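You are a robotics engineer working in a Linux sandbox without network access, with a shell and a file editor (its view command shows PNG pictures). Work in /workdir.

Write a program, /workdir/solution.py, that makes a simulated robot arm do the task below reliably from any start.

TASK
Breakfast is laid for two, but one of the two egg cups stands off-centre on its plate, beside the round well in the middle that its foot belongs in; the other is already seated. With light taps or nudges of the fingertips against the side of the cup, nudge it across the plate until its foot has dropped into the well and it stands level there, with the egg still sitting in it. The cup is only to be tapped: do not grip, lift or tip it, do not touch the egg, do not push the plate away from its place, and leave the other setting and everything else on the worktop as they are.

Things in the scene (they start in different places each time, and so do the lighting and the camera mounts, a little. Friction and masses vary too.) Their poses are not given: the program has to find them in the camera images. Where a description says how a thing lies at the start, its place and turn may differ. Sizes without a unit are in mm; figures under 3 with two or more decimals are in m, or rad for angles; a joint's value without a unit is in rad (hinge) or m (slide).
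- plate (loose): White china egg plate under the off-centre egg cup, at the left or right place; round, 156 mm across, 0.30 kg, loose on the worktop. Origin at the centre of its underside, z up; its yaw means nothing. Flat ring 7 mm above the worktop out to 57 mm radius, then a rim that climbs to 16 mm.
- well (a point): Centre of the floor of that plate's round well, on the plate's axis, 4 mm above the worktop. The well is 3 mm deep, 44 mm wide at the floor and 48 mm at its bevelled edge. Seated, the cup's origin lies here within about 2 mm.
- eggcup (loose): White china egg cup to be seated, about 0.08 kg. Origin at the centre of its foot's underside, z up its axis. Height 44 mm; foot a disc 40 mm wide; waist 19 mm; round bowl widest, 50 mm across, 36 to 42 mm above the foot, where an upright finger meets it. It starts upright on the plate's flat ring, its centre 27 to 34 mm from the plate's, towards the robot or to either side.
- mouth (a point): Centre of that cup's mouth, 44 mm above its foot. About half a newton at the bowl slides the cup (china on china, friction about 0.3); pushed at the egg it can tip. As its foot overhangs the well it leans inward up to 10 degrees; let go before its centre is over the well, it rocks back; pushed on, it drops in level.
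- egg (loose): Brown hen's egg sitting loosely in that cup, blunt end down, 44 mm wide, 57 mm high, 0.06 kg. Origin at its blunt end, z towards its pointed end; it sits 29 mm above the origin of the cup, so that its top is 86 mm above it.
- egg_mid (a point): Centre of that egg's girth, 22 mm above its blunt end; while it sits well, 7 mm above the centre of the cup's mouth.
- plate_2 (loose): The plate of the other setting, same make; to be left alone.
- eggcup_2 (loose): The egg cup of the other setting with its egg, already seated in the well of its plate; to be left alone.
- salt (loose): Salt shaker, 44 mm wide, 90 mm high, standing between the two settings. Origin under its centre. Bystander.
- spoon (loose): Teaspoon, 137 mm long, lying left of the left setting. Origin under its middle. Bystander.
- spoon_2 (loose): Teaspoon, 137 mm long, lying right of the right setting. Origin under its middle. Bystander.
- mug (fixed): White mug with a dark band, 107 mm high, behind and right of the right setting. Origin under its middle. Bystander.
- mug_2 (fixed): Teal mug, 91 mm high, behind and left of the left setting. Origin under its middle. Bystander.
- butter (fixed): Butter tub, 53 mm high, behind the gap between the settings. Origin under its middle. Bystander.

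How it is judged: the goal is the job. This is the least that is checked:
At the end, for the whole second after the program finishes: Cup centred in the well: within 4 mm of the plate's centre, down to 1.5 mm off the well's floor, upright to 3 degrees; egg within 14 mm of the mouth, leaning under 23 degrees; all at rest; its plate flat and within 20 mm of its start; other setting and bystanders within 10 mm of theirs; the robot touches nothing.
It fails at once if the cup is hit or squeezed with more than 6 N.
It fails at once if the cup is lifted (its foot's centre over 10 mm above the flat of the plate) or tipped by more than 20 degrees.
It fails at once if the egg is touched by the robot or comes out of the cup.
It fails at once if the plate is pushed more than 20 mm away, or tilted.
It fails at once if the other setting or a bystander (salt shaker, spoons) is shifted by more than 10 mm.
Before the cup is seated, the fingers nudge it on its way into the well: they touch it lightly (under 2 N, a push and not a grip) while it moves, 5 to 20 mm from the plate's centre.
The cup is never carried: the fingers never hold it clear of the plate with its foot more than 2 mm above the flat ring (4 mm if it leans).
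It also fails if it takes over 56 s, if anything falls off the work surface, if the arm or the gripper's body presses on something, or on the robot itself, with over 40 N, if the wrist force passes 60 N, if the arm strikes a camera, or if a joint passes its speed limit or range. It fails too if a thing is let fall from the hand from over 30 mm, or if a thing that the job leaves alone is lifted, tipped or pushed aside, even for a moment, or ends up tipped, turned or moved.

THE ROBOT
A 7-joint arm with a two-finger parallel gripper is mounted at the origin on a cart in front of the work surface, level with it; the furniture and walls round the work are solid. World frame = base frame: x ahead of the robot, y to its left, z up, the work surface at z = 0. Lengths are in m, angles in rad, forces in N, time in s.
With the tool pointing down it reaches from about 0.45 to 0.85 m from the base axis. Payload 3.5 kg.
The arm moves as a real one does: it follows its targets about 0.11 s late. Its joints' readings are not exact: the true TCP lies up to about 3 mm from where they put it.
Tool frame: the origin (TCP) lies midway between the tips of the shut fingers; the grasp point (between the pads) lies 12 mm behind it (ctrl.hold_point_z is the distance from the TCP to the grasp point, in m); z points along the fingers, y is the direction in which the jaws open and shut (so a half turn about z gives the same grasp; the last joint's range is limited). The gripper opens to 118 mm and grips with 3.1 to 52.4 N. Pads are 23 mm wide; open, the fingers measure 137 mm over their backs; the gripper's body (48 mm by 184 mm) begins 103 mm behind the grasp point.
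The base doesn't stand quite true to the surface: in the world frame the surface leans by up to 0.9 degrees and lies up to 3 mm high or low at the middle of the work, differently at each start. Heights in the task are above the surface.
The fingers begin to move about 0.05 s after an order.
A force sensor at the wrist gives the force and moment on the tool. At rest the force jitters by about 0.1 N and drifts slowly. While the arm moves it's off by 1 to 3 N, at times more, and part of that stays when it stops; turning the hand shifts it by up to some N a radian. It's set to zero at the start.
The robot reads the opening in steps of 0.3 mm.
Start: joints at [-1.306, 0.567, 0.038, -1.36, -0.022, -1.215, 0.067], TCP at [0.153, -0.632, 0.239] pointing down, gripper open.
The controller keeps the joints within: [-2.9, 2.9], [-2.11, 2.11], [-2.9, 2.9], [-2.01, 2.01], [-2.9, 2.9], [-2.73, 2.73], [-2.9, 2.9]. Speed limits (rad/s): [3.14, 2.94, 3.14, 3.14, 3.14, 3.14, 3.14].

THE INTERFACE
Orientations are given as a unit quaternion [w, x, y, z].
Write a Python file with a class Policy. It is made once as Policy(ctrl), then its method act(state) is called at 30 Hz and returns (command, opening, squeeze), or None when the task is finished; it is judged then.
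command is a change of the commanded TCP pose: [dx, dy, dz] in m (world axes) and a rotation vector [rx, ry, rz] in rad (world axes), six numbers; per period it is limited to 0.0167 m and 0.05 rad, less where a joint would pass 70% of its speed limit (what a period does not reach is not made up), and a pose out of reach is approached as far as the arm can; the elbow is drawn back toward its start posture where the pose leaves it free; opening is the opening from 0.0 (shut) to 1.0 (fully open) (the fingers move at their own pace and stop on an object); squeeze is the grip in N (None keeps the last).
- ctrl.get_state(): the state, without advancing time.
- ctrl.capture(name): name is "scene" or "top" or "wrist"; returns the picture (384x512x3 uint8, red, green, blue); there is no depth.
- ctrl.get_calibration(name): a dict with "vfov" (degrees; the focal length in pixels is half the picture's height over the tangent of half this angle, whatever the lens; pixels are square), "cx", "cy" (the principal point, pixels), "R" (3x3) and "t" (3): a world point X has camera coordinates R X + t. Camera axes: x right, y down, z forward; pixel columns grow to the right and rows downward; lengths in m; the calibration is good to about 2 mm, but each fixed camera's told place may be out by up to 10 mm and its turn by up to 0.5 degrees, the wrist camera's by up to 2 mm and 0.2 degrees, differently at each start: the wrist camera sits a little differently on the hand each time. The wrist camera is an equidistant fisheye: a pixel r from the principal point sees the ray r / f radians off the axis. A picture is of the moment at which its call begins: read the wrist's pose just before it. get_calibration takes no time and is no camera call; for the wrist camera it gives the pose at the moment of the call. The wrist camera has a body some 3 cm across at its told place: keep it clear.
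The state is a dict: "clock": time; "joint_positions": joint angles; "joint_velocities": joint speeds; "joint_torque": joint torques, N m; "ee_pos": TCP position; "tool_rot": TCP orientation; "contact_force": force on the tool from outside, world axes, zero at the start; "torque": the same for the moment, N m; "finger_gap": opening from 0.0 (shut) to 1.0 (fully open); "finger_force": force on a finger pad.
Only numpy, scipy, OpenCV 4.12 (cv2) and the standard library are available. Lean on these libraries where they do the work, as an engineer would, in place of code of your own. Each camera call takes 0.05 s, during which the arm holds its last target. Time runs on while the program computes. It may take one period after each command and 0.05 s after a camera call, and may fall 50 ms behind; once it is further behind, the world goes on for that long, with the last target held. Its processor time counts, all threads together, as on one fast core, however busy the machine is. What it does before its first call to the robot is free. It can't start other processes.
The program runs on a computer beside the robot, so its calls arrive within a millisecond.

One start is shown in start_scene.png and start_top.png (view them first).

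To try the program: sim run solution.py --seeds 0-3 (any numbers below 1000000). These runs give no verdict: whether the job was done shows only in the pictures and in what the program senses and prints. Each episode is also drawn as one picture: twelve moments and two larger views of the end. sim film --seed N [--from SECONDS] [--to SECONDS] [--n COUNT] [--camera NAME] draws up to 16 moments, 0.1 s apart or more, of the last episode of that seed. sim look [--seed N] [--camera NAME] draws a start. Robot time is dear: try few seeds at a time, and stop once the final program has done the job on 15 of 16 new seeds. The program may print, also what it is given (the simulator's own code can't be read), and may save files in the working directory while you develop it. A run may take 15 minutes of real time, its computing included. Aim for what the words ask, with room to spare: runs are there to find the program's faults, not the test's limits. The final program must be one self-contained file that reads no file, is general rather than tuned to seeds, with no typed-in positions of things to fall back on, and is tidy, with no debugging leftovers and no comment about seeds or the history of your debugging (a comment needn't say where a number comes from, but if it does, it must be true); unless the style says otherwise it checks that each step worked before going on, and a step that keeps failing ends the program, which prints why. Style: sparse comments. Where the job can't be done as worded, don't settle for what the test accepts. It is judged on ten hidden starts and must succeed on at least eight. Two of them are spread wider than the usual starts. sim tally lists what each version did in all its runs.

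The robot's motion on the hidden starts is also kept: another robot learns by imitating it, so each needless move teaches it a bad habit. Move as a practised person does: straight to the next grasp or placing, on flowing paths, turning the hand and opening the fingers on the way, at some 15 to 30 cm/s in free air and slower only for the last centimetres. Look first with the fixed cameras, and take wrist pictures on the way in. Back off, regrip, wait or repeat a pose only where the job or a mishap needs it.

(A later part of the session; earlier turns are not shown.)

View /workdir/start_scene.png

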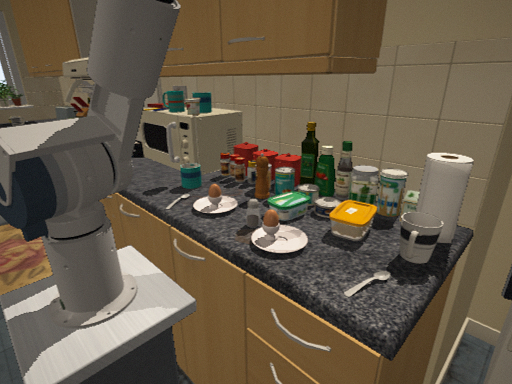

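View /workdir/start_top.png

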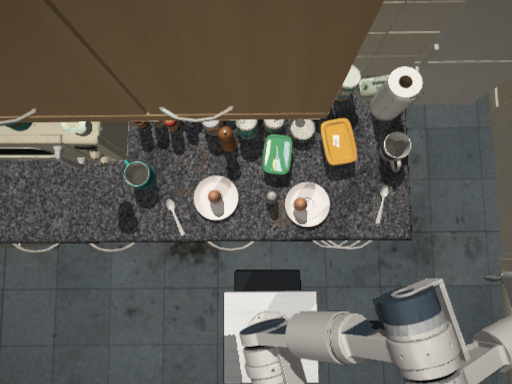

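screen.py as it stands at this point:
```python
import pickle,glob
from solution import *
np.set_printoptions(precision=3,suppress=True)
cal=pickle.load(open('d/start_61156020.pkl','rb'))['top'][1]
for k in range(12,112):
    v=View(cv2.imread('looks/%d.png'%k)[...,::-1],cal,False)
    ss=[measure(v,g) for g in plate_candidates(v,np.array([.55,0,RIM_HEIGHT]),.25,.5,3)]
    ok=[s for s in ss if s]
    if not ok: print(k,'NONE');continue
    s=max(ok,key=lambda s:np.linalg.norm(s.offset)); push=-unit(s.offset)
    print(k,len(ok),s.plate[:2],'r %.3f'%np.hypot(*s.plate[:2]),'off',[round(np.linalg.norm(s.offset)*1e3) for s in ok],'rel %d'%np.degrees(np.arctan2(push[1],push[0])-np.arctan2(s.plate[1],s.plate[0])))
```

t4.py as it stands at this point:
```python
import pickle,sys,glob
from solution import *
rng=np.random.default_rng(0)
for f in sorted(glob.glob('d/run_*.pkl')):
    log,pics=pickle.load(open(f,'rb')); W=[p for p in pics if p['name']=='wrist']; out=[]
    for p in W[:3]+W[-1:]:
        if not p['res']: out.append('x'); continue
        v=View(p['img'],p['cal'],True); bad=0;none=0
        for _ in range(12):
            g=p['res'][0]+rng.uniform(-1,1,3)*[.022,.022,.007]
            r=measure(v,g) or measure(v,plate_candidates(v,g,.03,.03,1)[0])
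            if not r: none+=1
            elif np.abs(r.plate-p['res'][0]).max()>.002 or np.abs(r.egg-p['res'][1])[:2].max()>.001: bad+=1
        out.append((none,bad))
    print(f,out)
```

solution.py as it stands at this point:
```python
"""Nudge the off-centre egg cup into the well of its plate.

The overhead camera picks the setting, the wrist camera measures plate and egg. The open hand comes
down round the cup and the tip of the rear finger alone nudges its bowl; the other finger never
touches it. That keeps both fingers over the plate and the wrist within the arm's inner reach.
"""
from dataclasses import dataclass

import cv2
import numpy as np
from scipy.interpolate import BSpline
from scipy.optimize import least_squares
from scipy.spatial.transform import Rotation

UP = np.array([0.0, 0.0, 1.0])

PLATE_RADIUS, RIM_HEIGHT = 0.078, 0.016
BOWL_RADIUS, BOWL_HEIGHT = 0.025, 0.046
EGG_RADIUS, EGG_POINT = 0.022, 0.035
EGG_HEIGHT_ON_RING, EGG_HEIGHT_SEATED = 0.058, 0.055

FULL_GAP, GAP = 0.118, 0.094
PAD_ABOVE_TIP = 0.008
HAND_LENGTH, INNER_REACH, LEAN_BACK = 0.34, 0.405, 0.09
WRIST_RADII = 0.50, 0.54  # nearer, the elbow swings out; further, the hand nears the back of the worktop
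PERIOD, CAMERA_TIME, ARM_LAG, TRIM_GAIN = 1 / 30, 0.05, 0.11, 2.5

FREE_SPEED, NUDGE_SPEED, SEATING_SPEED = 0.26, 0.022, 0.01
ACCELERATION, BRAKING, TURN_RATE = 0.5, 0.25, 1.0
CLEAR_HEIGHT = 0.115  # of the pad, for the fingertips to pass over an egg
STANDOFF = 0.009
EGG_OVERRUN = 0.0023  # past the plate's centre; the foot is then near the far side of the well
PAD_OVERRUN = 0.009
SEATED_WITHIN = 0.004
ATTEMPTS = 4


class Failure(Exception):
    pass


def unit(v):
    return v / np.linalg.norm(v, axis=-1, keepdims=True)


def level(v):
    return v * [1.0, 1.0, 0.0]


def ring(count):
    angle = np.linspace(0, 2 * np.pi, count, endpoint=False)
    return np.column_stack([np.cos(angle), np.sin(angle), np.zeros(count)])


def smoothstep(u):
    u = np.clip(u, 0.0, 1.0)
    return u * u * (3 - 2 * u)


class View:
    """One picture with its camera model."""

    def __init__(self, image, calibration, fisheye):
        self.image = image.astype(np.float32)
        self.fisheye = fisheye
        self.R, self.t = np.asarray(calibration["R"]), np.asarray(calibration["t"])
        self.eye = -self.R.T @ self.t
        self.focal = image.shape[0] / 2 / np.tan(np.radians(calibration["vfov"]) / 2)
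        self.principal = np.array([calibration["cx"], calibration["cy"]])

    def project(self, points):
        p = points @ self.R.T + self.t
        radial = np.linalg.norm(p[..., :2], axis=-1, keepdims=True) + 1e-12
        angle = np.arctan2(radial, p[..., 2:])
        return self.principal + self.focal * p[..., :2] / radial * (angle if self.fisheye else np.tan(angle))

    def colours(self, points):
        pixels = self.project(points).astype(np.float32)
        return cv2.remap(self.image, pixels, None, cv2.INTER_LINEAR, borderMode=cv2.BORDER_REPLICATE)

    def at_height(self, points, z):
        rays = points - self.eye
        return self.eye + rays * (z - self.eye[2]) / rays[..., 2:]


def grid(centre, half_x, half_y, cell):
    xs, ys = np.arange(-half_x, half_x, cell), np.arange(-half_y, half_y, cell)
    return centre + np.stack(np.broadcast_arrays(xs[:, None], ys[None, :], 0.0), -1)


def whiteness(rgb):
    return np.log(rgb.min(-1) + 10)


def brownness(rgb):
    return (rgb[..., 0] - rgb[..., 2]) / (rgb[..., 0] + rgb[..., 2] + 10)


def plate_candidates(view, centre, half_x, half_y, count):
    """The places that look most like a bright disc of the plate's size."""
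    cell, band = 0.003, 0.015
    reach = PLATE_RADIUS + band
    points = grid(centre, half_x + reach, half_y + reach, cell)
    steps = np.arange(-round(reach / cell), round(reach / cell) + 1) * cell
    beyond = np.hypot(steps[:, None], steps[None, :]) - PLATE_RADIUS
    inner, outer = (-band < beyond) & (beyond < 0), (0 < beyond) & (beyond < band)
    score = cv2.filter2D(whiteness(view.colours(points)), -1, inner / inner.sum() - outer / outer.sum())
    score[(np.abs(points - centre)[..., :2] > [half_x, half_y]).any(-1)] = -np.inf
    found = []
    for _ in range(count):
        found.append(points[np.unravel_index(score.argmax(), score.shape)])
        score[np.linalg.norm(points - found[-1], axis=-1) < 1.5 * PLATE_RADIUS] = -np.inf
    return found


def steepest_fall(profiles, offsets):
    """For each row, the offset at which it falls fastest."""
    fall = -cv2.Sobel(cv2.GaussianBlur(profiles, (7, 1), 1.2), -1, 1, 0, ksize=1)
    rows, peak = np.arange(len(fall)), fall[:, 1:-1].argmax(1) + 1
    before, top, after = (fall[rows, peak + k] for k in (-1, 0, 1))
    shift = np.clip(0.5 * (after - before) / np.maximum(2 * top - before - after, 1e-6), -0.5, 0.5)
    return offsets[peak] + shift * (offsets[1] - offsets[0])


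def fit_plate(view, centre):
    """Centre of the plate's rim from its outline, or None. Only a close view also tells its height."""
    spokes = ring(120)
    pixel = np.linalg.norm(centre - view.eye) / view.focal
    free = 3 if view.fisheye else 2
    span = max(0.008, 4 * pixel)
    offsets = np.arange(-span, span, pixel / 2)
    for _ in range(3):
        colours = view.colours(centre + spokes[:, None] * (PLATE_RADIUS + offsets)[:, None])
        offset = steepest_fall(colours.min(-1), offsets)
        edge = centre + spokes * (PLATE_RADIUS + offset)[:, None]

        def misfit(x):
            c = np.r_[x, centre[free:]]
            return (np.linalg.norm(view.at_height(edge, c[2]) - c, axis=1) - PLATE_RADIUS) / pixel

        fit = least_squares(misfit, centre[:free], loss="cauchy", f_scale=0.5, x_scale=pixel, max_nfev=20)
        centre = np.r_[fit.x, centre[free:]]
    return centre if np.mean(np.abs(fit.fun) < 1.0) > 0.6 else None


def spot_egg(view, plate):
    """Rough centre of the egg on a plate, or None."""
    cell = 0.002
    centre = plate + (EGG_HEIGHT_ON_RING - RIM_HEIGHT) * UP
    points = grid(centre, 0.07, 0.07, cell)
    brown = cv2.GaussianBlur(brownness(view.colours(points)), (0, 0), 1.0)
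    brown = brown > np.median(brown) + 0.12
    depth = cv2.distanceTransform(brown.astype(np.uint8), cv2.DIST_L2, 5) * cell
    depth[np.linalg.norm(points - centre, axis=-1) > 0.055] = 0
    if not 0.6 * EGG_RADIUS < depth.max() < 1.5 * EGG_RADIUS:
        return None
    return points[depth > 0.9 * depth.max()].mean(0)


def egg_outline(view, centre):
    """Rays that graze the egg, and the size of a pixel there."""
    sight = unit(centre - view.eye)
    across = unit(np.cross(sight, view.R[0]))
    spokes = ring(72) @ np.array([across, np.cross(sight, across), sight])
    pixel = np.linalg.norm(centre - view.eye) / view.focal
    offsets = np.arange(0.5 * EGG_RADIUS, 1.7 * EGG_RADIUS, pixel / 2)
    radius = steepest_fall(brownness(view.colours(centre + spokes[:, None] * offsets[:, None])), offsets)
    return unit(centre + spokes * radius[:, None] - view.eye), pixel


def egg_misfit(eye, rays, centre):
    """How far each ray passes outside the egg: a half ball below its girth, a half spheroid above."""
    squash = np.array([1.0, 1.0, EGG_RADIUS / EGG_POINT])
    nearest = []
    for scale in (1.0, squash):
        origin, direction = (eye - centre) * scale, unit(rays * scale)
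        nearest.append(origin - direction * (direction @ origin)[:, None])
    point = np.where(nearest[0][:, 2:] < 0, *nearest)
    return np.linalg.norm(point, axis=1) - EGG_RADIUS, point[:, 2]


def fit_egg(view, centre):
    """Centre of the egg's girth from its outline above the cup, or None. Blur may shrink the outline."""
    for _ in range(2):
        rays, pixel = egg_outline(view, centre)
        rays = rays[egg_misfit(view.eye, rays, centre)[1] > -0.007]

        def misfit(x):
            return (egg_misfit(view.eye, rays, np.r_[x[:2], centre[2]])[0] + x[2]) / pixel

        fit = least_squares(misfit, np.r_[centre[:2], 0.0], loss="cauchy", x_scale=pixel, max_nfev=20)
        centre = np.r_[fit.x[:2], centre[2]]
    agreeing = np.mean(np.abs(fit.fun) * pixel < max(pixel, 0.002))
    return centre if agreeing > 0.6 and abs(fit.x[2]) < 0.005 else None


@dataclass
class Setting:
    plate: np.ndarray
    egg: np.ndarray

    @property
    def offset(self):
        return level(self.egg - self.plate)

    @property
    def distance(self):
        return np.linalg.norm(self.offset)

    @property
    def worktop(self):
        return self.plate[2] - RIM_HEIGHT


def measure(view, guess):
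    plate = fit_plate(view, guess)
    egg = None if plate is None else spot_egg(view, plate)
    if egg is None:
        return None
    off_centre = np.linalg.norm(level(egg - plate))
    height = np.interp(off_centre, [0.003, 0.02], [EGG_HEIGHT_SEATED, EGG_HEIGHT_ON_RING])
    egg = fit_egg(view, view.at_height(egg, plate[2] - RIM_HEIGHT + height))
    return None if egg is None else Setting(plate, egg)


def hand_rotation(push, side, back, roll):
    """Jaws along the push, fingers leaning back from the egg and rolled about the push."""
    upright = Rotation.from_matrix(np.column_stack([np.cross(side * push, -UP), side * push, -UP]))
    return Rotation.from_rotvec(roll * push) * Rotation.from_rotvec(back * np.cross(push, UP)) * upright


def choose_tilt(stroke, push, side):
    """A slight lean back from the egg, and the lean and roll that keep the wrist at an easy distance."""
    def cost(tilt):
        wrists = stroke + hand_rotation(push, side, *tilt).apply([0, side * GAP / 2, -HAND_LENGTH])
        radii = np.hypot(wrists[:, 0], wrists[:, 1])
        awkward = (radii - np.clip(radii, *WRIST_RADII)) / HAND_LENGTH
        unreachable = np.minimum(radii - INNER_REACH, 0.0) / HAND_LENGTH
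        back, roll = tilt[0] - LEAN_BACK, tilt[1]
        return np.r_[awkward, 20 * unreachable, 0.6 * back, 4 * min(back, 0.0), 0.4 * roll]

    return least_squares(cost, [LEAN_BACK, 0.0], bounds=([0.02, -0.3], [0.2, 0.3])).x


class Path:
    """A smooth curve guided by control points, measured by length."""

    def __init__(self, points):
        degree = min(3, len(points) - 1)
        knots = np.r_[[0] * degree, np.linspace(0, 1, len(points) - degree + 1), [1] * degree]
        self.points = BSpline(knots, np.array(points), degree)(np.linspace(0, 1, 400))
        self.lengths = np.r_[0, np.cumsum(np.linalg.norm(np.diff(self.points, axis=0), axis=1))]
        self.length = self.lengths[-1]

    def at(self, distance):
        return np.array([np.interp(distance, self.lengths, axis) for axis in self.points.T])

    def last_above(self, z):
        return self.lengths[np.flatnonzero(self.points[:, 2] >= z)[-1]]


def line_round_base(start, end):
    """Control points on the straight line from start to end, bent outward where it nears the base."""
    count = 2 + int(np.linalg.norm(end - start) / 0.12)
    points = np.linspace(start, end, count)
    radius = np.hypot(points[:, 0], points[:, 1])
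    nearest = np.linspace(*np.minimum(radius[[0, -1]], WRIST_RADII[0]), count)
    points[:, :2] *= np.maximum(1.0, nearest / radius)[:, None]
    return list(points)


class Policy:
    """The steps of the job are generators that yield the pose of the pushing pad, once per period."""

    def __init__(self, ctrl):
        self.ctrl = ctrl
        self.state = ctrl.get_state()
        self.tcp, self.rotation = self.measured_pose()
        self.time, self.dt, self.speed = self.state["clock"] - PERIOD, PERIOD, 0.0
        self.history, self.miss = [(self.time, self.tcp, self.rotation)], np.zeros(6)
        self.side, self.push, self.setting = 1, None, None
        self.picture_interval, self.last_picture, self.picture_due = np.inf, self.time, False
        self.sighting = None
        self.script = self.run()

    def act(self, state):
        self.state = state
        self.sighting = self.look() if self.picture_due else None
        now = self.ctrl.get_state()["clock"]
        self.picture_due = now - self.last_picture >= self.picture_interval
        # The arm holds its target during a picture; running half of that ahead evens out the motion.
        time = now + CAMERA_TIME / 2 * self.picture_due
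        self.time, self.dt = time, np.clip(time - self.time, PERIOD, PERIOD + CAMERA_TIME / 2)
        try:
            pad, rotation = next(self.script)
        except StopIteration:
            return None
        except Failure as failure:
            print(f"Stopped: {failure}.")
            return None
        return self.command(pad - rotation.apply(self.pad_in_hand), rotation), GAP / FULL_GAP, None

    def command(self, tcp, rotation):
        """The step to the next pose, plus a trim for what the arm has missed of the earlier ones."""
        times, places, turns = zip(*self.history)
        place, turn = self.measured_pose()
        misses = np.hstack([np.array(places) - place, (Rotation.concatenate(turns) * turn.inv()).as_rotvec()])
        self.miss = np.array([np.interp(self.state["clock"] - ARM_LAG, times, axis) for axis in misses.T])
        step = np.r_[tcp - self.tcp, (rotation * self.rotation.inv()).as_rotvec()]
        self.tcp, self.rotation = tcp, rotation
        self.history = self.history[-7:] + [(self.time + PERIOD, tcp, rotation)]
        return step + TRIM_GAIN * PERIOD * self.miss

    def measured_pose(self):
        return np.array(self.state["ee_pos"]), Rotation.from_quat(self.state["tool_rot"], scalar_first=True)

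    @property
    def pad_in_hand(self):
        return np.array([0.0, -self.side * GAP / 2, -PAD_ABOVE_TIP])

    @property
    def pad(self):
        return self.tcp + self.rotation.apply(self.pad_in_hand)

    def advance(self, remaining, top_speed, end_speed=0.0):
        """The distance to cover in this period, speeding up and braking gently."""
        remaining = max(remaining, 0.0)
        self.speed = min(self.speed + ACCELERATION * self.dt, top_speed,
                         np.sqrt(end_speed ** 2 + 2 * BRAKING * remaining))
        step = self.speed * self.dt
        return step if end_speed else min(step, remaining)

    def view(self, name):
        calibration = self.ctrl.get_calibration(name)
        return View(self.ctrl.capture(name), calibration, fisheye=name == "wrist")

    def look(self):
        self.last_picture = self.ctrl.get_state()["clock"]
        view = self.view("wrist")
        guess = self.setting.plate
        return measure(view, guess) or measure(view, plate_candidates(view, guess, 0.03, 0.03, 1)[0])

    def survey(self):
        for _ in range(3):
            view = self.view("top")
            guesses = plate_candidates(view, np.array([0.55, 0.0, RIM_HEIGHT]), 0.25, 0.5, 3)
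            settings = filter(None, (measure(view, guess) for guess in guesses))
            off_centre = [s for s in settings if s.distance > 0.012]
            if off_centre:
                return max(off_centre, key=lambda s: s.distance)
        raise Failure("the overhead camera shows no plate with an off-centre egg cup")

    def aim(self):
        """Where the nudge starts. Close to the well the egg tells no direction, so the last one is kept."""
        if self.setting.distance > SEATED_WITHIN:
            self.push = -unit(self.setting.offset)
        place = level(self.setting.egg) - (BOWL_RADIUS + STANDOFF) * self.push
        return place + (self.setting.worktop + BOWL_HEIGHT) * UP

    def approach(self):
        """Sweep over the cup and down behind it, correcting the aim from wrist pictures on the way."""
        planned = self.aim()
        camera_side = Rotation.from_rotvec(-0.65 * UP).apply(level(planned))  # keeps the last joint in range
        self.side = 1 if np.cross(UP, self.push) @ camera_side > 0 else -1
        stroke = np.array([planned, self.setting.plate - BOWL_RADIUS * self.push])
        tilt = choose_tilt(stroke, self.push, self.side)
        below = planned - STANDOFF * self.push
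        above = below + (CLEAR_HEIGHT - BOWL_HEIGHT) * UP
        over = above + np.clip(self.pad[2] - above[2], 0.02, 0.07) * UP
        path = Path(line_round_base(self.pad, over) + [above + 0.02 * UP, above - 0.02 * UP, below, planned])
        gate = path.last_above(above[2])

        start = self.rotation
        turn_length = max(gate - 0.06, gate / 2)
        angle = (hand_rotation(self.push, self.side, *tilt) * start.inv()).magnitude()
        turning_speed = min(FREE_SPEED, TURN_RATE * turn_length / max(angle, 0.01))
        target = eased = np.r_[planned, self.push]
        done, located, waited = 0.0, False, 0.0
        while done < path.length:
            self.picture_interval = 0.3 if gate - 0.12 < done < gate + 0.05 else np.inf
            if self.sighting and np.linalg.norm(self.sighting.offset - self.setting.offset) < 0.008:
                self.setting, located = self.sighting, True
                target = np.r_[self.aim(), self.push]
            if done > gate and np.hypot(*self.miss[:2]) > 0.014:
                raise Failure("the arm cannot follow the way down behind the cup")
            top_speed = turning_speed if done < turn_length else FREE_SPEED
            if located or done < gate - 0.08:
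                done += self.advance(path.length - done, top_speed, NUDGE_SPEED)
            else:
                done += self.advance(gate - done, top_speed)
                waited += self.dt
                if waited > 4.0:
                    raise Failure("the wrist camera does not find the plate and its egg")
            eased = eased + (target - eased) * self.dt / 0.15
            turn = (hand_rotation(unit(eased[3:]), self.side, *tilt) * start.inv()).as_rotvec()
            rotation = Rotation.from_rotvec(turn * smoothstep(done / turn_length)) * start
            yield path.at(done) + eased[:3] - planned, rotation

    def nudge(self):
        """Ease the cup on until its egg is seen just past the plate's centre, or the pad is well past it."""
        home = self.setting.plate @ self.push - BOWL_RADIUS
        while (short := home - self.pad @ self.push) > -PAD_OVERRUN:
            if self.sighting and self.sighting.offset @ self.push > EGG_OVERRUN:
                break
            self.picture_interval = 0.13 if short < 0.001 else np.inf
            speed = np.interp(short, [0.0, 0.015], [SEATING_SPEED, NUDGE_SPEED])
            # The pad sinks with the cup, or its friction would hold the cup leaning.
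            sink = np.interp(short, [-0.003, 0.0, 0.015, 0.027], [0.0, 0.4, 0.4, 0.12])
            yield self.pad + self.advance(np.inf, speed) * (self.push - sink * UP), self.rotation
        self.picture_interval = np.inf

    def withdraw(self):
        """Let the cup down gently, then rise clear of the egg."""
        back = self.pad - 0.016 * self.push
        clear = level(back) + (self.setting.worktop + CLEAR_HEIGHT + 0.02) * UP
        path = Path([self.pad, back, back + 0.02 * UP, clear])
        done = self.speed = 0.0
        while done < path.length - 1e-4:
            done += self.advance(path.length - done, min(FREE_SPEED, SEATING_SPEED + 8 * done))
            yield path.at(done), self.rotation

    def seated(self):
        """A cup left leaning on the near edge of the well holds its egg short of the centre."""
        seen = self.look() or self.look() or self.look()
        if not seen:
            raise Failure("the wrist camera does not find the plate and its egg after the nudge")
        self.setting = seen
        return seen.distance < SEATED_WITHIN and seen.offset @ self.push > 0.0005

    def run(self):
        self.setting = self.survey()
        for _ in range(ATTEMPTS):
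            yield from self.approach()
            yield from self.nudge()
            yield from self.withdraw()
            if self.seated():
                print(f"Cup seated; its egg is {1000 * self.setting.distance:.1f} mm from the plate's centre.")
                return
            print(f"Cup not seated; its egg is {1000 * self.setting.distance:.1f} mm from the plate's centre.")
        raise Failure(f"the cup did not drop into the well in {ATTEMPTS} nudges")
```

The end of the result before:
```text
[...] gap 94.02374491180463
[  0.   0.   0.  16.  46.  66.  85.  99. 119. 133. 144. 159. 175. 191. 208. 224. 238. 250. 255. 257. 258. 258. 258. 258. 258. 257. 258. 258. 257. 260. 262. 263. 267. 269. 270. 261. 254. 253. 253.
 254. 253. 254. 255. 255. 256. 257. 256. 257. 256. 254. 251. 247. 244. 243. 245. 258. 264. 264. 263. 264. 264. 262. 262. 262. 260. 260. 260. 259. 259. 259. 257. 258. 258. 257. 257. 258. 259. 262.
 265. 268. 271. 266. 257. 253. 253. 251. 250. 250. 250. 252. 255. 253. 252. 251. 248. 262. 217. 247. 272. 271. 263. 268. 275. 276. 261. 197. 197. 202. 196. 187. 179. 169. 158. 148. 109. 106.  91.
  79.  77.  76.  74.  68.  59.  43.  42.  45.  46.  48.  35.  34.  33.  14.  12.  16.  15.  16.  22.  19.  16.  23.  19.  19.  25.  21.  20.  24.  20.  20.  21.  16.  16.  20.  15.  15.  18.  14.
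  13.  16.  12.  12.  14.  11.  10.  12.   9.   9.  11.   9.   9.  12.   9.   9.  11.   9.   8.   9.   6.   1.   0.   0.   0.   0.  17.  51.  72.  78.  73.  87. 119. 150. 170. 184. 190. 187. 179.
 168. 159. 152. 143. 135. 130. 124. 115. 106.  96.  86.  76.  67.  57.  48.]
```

```bash
cd /workdir; python3 - <<'E'
import pickle
from solution import *
import solution
ls=solution.least_squares; last=[]
def spy(*a,**k):
    r=ls(*a,**k); last.append(r); return r
solution.least_squares=spy
log,pics=pickle.load(open('d/run_57516970.pkl','rb')); W=[p for p in pics if p['name']=='wrist'];L=[]
for i,p in enumerate(W):
    v=View(p['img'],p['cal'],True); last.clear(); r=measure(v,p['guess']); print(i,r is not None,[round(np.mean(abs(l.fun)<1),2) for l in last])
    if i in(5,10,17):
        im=cv2.resize(p['img'][100:,110:400],None,fx=2.2,fy=2.2)
        for u,f in zip(v.project(last[2].x+ring(120)*PLATE_RADIUS),last[2].fun): cv2.circle(im,tuple(int(a*2.2) for a in u-[110,100]),1,(0,255,0) if abs(f)<1 else (255,0,0))
        L.append(im)
cv2.imwrite('w.png',np.hstack(L)[...,::-1])
E
```

View /workdir/w.png

```text
0 True [np.float64(0.62), np.float64(0.97), np.float64(0.98), np.float64(1.0), np.float64(1.0)]
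1 True [np.float64(0.96), np.float64(0.96), np.float64(0.96), np.float64(1.0), np.float64(1.0)]
2 True [np.float64(0.88), np.float64(0.88), np.float64(0.89), np.float64(1.0), np.float64(1.0)]
3 True [np.float64(0.62), np.float64(0.61), np.float64(0.62), np.float64(1.0), np.float64(1.0)]
4 False [np.float64(0.6), np.float64(0.59), np.float64(0.59)]
5 False [np.float64(0.59), np.float64(0.57), np.float64(0.58)]
6 False [np.float64(0.58), np.float64(0.59), np.float64(0.59)]
7 True [np.float64(0.58), np.float64(0.61), np.float64(0.61), np.float64(0.88), np.float64(0.9)]
8 False [np.float64(0.58), np.float64(0.58), np.float64(0.58)]
9 True [np.float64(0.6), np.float64(0.62), np.float64(0.62), np.float64(0.65), np.float64(0.6)]
10 False [np.float64(0.6), np.float64(0.6), np.float64(0.6)]
11 False [np.float64(0.62), np.float64(0.59), np.float64(0.58)]
12 True [np.float64(0.62), np.float64(0.63), np.float64(0.65), np.float64(0.69), np.float64(0.59)]
13 True [np.float64(0.61), np.float64(0.62), np.float64(0.62), np.float64(0.73), np.float64(0.73)]
14 False [np.float64(0.6), np.float64(0.61), np.float64(0.59)]
15 True [np.float64(0.63), np.float64(0.6), np.float64(0.61), np.float64(0.9), np.float64(0.92)]
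16 True [np.float64(0.6), np.float64(0.59), np.float64(0.62), np.float64(1.0), np.float64(0.94)]
17 True [np.float64(0.62), np.float64(0.61), np.float64(0.61), np.float64(1.0), np.float64(0.96)]
18 True [np.float64(0.62), np.float64(0.62), np.float64(0.62), np.float64(1.0), np.float64(1.0)]
19 True [np.float64(0.61), np.float64(0.64), np.float64(0.64), np.float64(1.0), np.float64(1.0)]
20 True [np.float64(0.93), np.float64(0.94), np.float64(0.94), np.float64(1.0), np.float64(1.0)]
```

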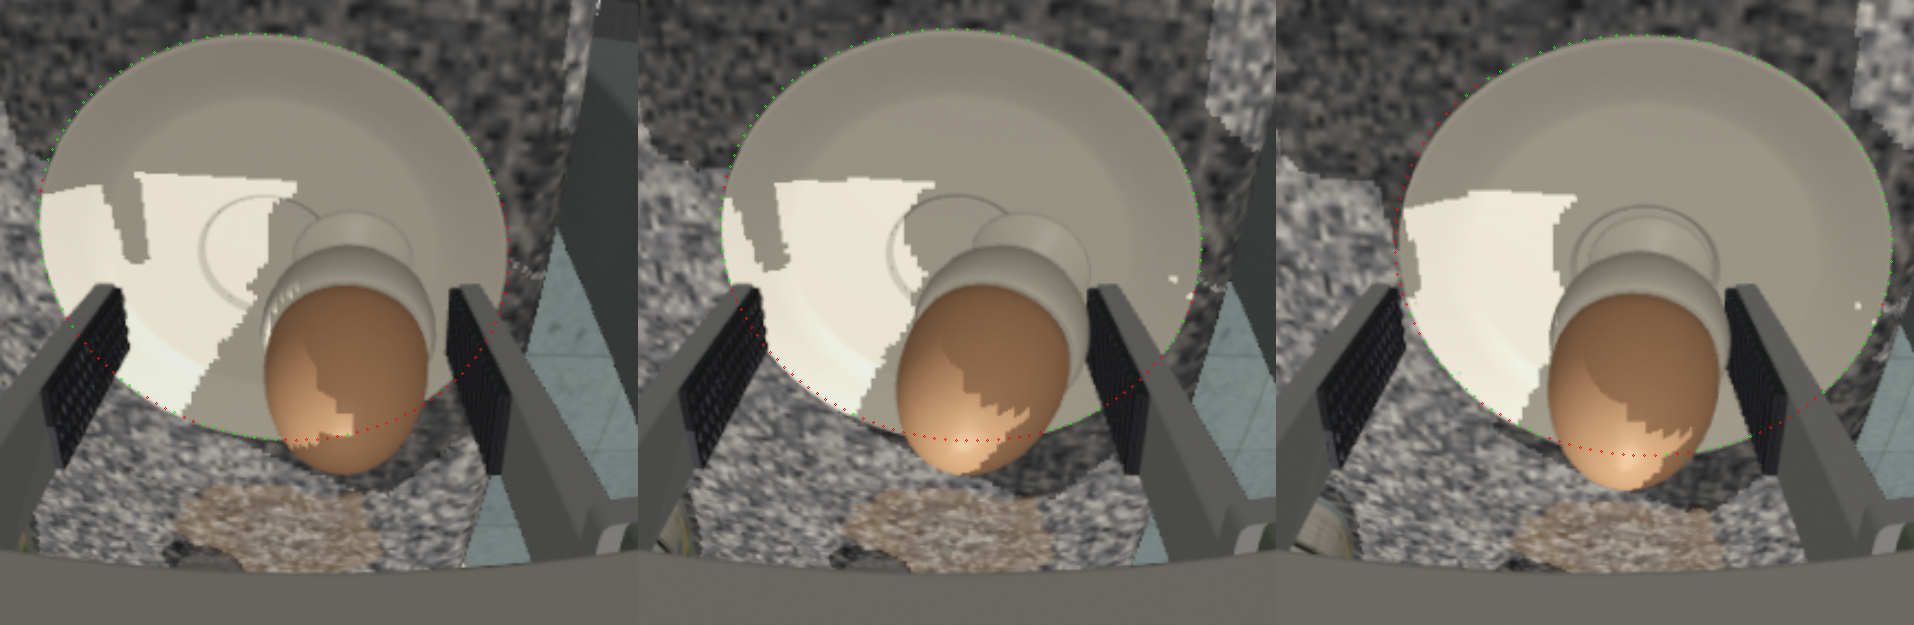

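```bash
cd /workdir; cp solution.py v3.py; python3 - <<'E'
s=open('solution.py').read()
s=s.replace('''    def at_height(self, points, z):
        rays = points - self.eye
        return self.eye + rays * (z - self.eye[2]) / rays[..., 2:]
''','''    def onto_plane(self, points, origin, normal):
        rays = points - self.eye
        return self.eye + rays * ((origin - self.eye) @ normal) / (rays @ normal)[..., None]
''')
a=s.index("def fit_plate"); b=s.index("def spot_egg")
s=s[:a]+'''def fit_plate(view, guess):
    """Centre of the plate's rim and the plate's axis, or None. Only a close view tells height and lean."""
    spokes = ring(120)
    pixel = np.linalg.norm(guess - view.eye) / view.focal
    span = max(0.008, 4 * pixel)
    offsets = np.arange(-span, span, pixel / 2)
    fixed = np.r_[guess, 0.0, 0.0]
    x = fixed[:5 if view.fisheye else 2]

    def pose(x):
        full = np.r_[x, fixed[len(x):]]
        return full[:3], unit(np.r_[full[3:], 1.0])

    def misfit(x, edge):
        centre, axis = pose(x)
        radii = np.linalg.norm(view.onto_plane(edge, centre, axis) - centre, axis=1)
        return np.r_[(radii - PLATE_RADIUS) / pixel, np.tile(axis[:2] / 0.06, 4)]  # the tail favours a level plate

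    for _ in range(3):
        centre = pose(x)[0]
        colours = view.colours(centre + spokes[:, None] * (PLATE_RADIUS + offsets)[:, None])
        edge = centre + spokes * (PLATE_RADIUS + steepest_fall(colours.min(-1), offsets))[:, None]
        fit = least_squares(misfit, x, args=(edge,), loss="cauchy", f_scale=0.5, x_scale=pixel, max_nfev=15)
        x = fit.x
    centre, axis = pose(x)
    agreeing = np.mean(np.abs(fit.fun[:len(spokes)]) < 1.0)
    return (centre, axis) if agreeing > 0.55 and np.hypot(*axis[:2]) < 0.05 else None


'''+s[b:]
s=s.replace('''    plate: np.ndarray
    egg: np.ndarray

    @property
    def offset(self):
        return level(self.egg - self.plate)
''','''    plate: np.ndarray
    axis: np.ndarray
    egg: np.ndarray

    @property
    def offset(self):
        """From the plate's axis to the egg."""
        apart = self.egg - self.plate
        return level(apart - (apart @ self.axis) * self.axis)
''')
a=s.index("def measure(view"); b=s.index("def hand_rotation")
s=s[:a]+'''def measure(view, guess):
    """The setting whose plate lies near the guess, or None."""
    found = fit_plate(view, guess)
    egg = spot_egg(view, found[0]) if found else None
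    if egg is None:
        return None
    plate, axis = found
    height = np.interp(Setting(plate, axis, egg).distance, [0.008, 0.02], [EGG_HEIGHT_SEATED, EGG_HEIGHT_ON_RING])
    egg = fit_egg(view, view.onto_plane(egg, plate + (height - RIM_HEIGHT) * axis, axis))
    return None if egg is None else Setting(plate, axis, egg)


'''+s[b:]
a=s.index("    def nudge"); b=s.index("    def withdraw")
s=s[:a]+'''    def nudge(self):
        """Ease the cup on until its egg is seen just past the plate's centre, or the pad is well past it."""
        home = self.setting.plate @ self.push - BOWL_RADIUS
        egg_past = -np.inf
        while (short := home - self.pad @ self.push) > -PAD_OVERRUN:
            if self.sighting:
                egg_past = self.sighting.offset @ self.push
            if egg_past > EGG_OVERRUN:
                break
            self.picture_interval = 0.13 if short < 0.002 else np.inf
            speed = np.interp(short, [0.0, 0.015], [SEATING_SPEED, NUDGE_SPEED])
            # The pad sinks with the cup, most where it drops in, or friction would hold the cup leaning.
            sink = 1.0 if egg_past > -0.001 else np.interp(short, [0.015, 0.027], [0.33, 0.12])
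            if self.pad[2] < self.setting.worktop + LOWEST_HEIGHT:
                sink = 0.0
            yield self.pad + self.advance(np.inf, speed) * (self.push - sink * UP), self.rotation
        self.picture_interval = np.inf

'''+s[b:]
s=s.replace("CLEAR_HEIGHT = 0.115  # of the pad, for the fingertips to pass over an egg","CLEAR_HEIGHT, LOWEST_HEIGHT = 0.115, 0.031  # of the pad, for the fingertips to clear the egg and the rim")
s=s.replace("EGG_OVERRUN = 0.0023","EGG_OVERRUN = 0.002")
open('solution.py','w').write(s)
E
cat > t7.py <<'E'
import pickle,sys,glob,time
from solution import *
import solution,v3
ls=solution.least_squares; last=[]
def spy(*a,**k):
    r=ls(*a,**k); last.append(r); return r
solution.least_squares=spy
rng=np.random.default_rng(0);T=[];fp=[]
for f in sorted(glob.glob('d/run_*.pkl')):
    log,pics=pickle.load(open(f,'rb')); W=[p for p in pics if p['name']=='wrist']; out=[]
    for p in W[:3]+W[-3:]:
        v=View(p['img'],p['cal'],True); last.clear(); t=time.process_time(); r=measure(v,p['guess']) or measure(v,plate_candidates(v,p['guess'],.03,.03,1)[0]); T.append(time.process_time()-t)
        if not r: out.append('NONE'); continue
        n=p['push']; old=(p['res'][1]-p['res'][0])@n*1e3 if p['res'] else np.nan
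        out.append('[%3d t%4.1f %4.1f z%.0f|%5.1f(%5.1f)]'%(100*np.mean(abs(last[-3].fun[:120])<1),*(r.axis[:2]*57),r.plate[2]*1e3,r.offset@n*1e3,old))
        for _ in range(5):
            g=r.plate+rng.uniform(-1,1,3)*[.035,.035,.007]; last.clear(); c=fit_plate(v,g)
            if c and np.abs(c[0]-r.plate).max()>.002: fp.append((np.mean(abs(last[-1].fun[:120])<1).round(2),((c[0]-r.plate)*1e3).round(1)))
    print(f[6:14],*out)
print(max(T),np.median(T),fp)
E
python3 t7.py; python3 screen.py | awk '{print $2}' | sort | uniq -c
```

```text
50385217 [ 92 t 0.2 -0.5 z18|-32.3(-32.9)] [100 t 0.1 -0.7 z18|-32.5(-33.3)] [100 t 0.2 -0.7 z18|-32.6(-33.3)] [ 80 t 0.4 -0.4 z18| -2.3( -2.5)] [ 82 t 0.3 -0.5 z18|  0.0( -0.3)] [100 t 0.1 -0.5 z18|  2.4(  1.8)]
53040361 [ 88 t-0.7  0.1 z19|-31.1(-31.2)] [100 t-0.9  0.8 z20|-30.2(-31.0)] [ 94 t-0.1  0.9 z20|-30.0(-30.9)] [ 94 t-0.1  0.6 z19|  1.3(  0.6)] [ 93 t-0.2  0.6 z19|  2.8(  2.1)] [ 93 t-0.5  0.6 z20|  2.4(  1.8)]
53495807 [100 t 0.1 -1.9 z12|-31.5(-27.7)] [ 97 t 0.7 -2.3 z13|-31.3(-31.7)] [ 97 t-1.1 -0.5 z10|-30.8(-32.0)] [ 85 t-0.7  0.2 z12| -0.5( -1.2)] [ 89 t-0.7  0.2 z12|  1.9(  1.2)] [ 93 t-0.7  0.1 z12|  2.3(  1.7)]
54104208 [ 79 t-0.3  0.5 z14|-28.8(-29.1)] [ 93 t-0.2  0.3 z14|-28.8(-28.9)] [ 92 t-0.2  0.2 z14|-28.7(-28.9)] [ 89 t-0.0  0.1 z14|  0.7(  0.7)] [ 91 t-0.1  0.2 z14|  2.3(  2.2)] [ 94 t-0.1  0.8 z14|  2.3(  2.2)]
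56035389 NONE [ 98 t-0.3  1.0 z14|-30.1(-29.0)] [ 94 t 0.1 -0.5 z13|-29.2(-29.8)] [ 93 t-0.1  0.0 z14| -0.7( -0.6)] [ 95 t-0.0  0.0 z14|  1.1(  1.2)] [ 95 t-0.3 -0.0 z15|  2.2(  2.3)]
56601681 [ 99 t 0.5 -0.1 z18|-28.3(-27.9)] [ 97 t 0.5 -0.2 z18|-28.2(-27.7)] [ 80 t 0.5 -0.4 z18|-28.2(-27.5)] [ 73 t 0.7 -0.6 z18|  0.6(  1.7)] [ 74 t 0.8 -0.5 z18|  2.5(  3.6)] [ 96 t 0.5 -0.5 z18|  1.9(  2.7)]
57516970 [ 96 t-0.8 -0.9 z11|-28.1(-28.9)] [ 96 t-0.7 -1.0 z11|-28.2(-29.0)] [ 93 t-1.2 -1.2 z11|-28.0(-29.2)] [ 77 t-0.9 -1.1 z11|  3.6(  2.1)] [ 80 t-0.8 -1.2 z11|  5.2(  3.9)] [ 95 t-1.0 -1.2 z10|  2.4(  1.1)]
57558631 [100 t-0.1 -0.8 z19|-31.0(-31.9)] [100 t 0.6 -0.0 z17|-32.1(-32.1)] [ 95 t 0.6 -0.4 z17|-31.8(-32.3)] [ 86 t 0.5 -0.2 z17|  0.5(  0.2)] [ 84 t 0.5 -0.2 z17|  2.3(  2.0)] [ 99 t 0.5 -0.2 z17|  2.2(  1.9)]
58242166 [ 83 t-0.1 -0.2 z15|-30.0(-30.0)] [ 92 t-0.2 -0.1 z15|-29.6(-29.7)] [ 85 t-0.0 -0.1 z15|-29.7(-29.7)] [ 88 t 0.3 -0.4 z15|  1.1(  1.7)] [ 89 t 0.2 -0.3 z15|  2.8(  3.2)] [ 92 t 0.0 -0.0 z15|  2.5(  2.6)]
61156162 [ 85 t 0.6 -1.0 z20|-34.4(-33.3)] [ 97 t 0.1 -0.3 z20|-33.2(-32.9)] [100 t 0.2 -0.5 z20|-33.3(-32.6)] [ 84 t 0.4 -0.9 z20|  5.5(  6.8)] [ 83 t 0.3 -0.7 z20|  1.5(  2.4)] [ 96 t 0.2 -0.8 z20|  1.4(  2.2)]
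61220744 [ 90 t 0.5 -0.1 z14|-27.2(-28.2)] [100 t 0.4 -0.1 z14|-26.7(-26.4)] [ 97 t 0.3 -0.1 z14|-27.2(-26.8)] [ 76 t 0.4 -0.4 z13| -1.8( -1.0)] [ 80 t 0.5 -0.3 z13|  0.2(  1.0)] [100 t 0.5 -0.1 z13|  0.5(  0.9)]
61608656 [ 92 t-0.1 -0.9 z16|-32.5(-31.8)] [100 t-1.6  0.1 z18|-30.8(-31.4)] [ 90 t 0.1 -0.0 z16|-31.1(-31.1)] [ 90 t 0.0 -0.5 z16|  0.7(  1.2)] [ 91 t-0.0 -0.5 z17|  2.4(  2.9)] [ 93 t-0.2 -0.3 z17|  2.7(  2.9)]
61785801 [100 t 0.3  0.2 z16|-28.4(-28.1)] [ 98 t 0.5  0.4 z16|-28.5(-27.9)] [ 92 t 0.2  0.4 z16|-28.3(-27.9)] [ 95 t 0.3  0.0 z16|  0.8(  1.1)] [ 93 t 0.5  0.1 z16|  2.0(  2.6)] [ 91 t 0.1  0.3 z16|  2.7(  2.9)]
62961774 [100 t 0.2  0.1 z16|-28.5(-28.4)] [100 t 0.7  0.2 z16|-28.7(-28.3)] [ 95 t 0.8  0.3 z15|-28.6(-28.2)] [ 90 t 1.1  0.2 z15|  0.7(  1.4)] [ 93 t 0.9  0.1 z16|  2.6(  3.2)] [ 96 t 0.6  0.2 z16|  1.7(  2.0)]
0.04464212700000125 0.018834971999999617 []
    100 2
```

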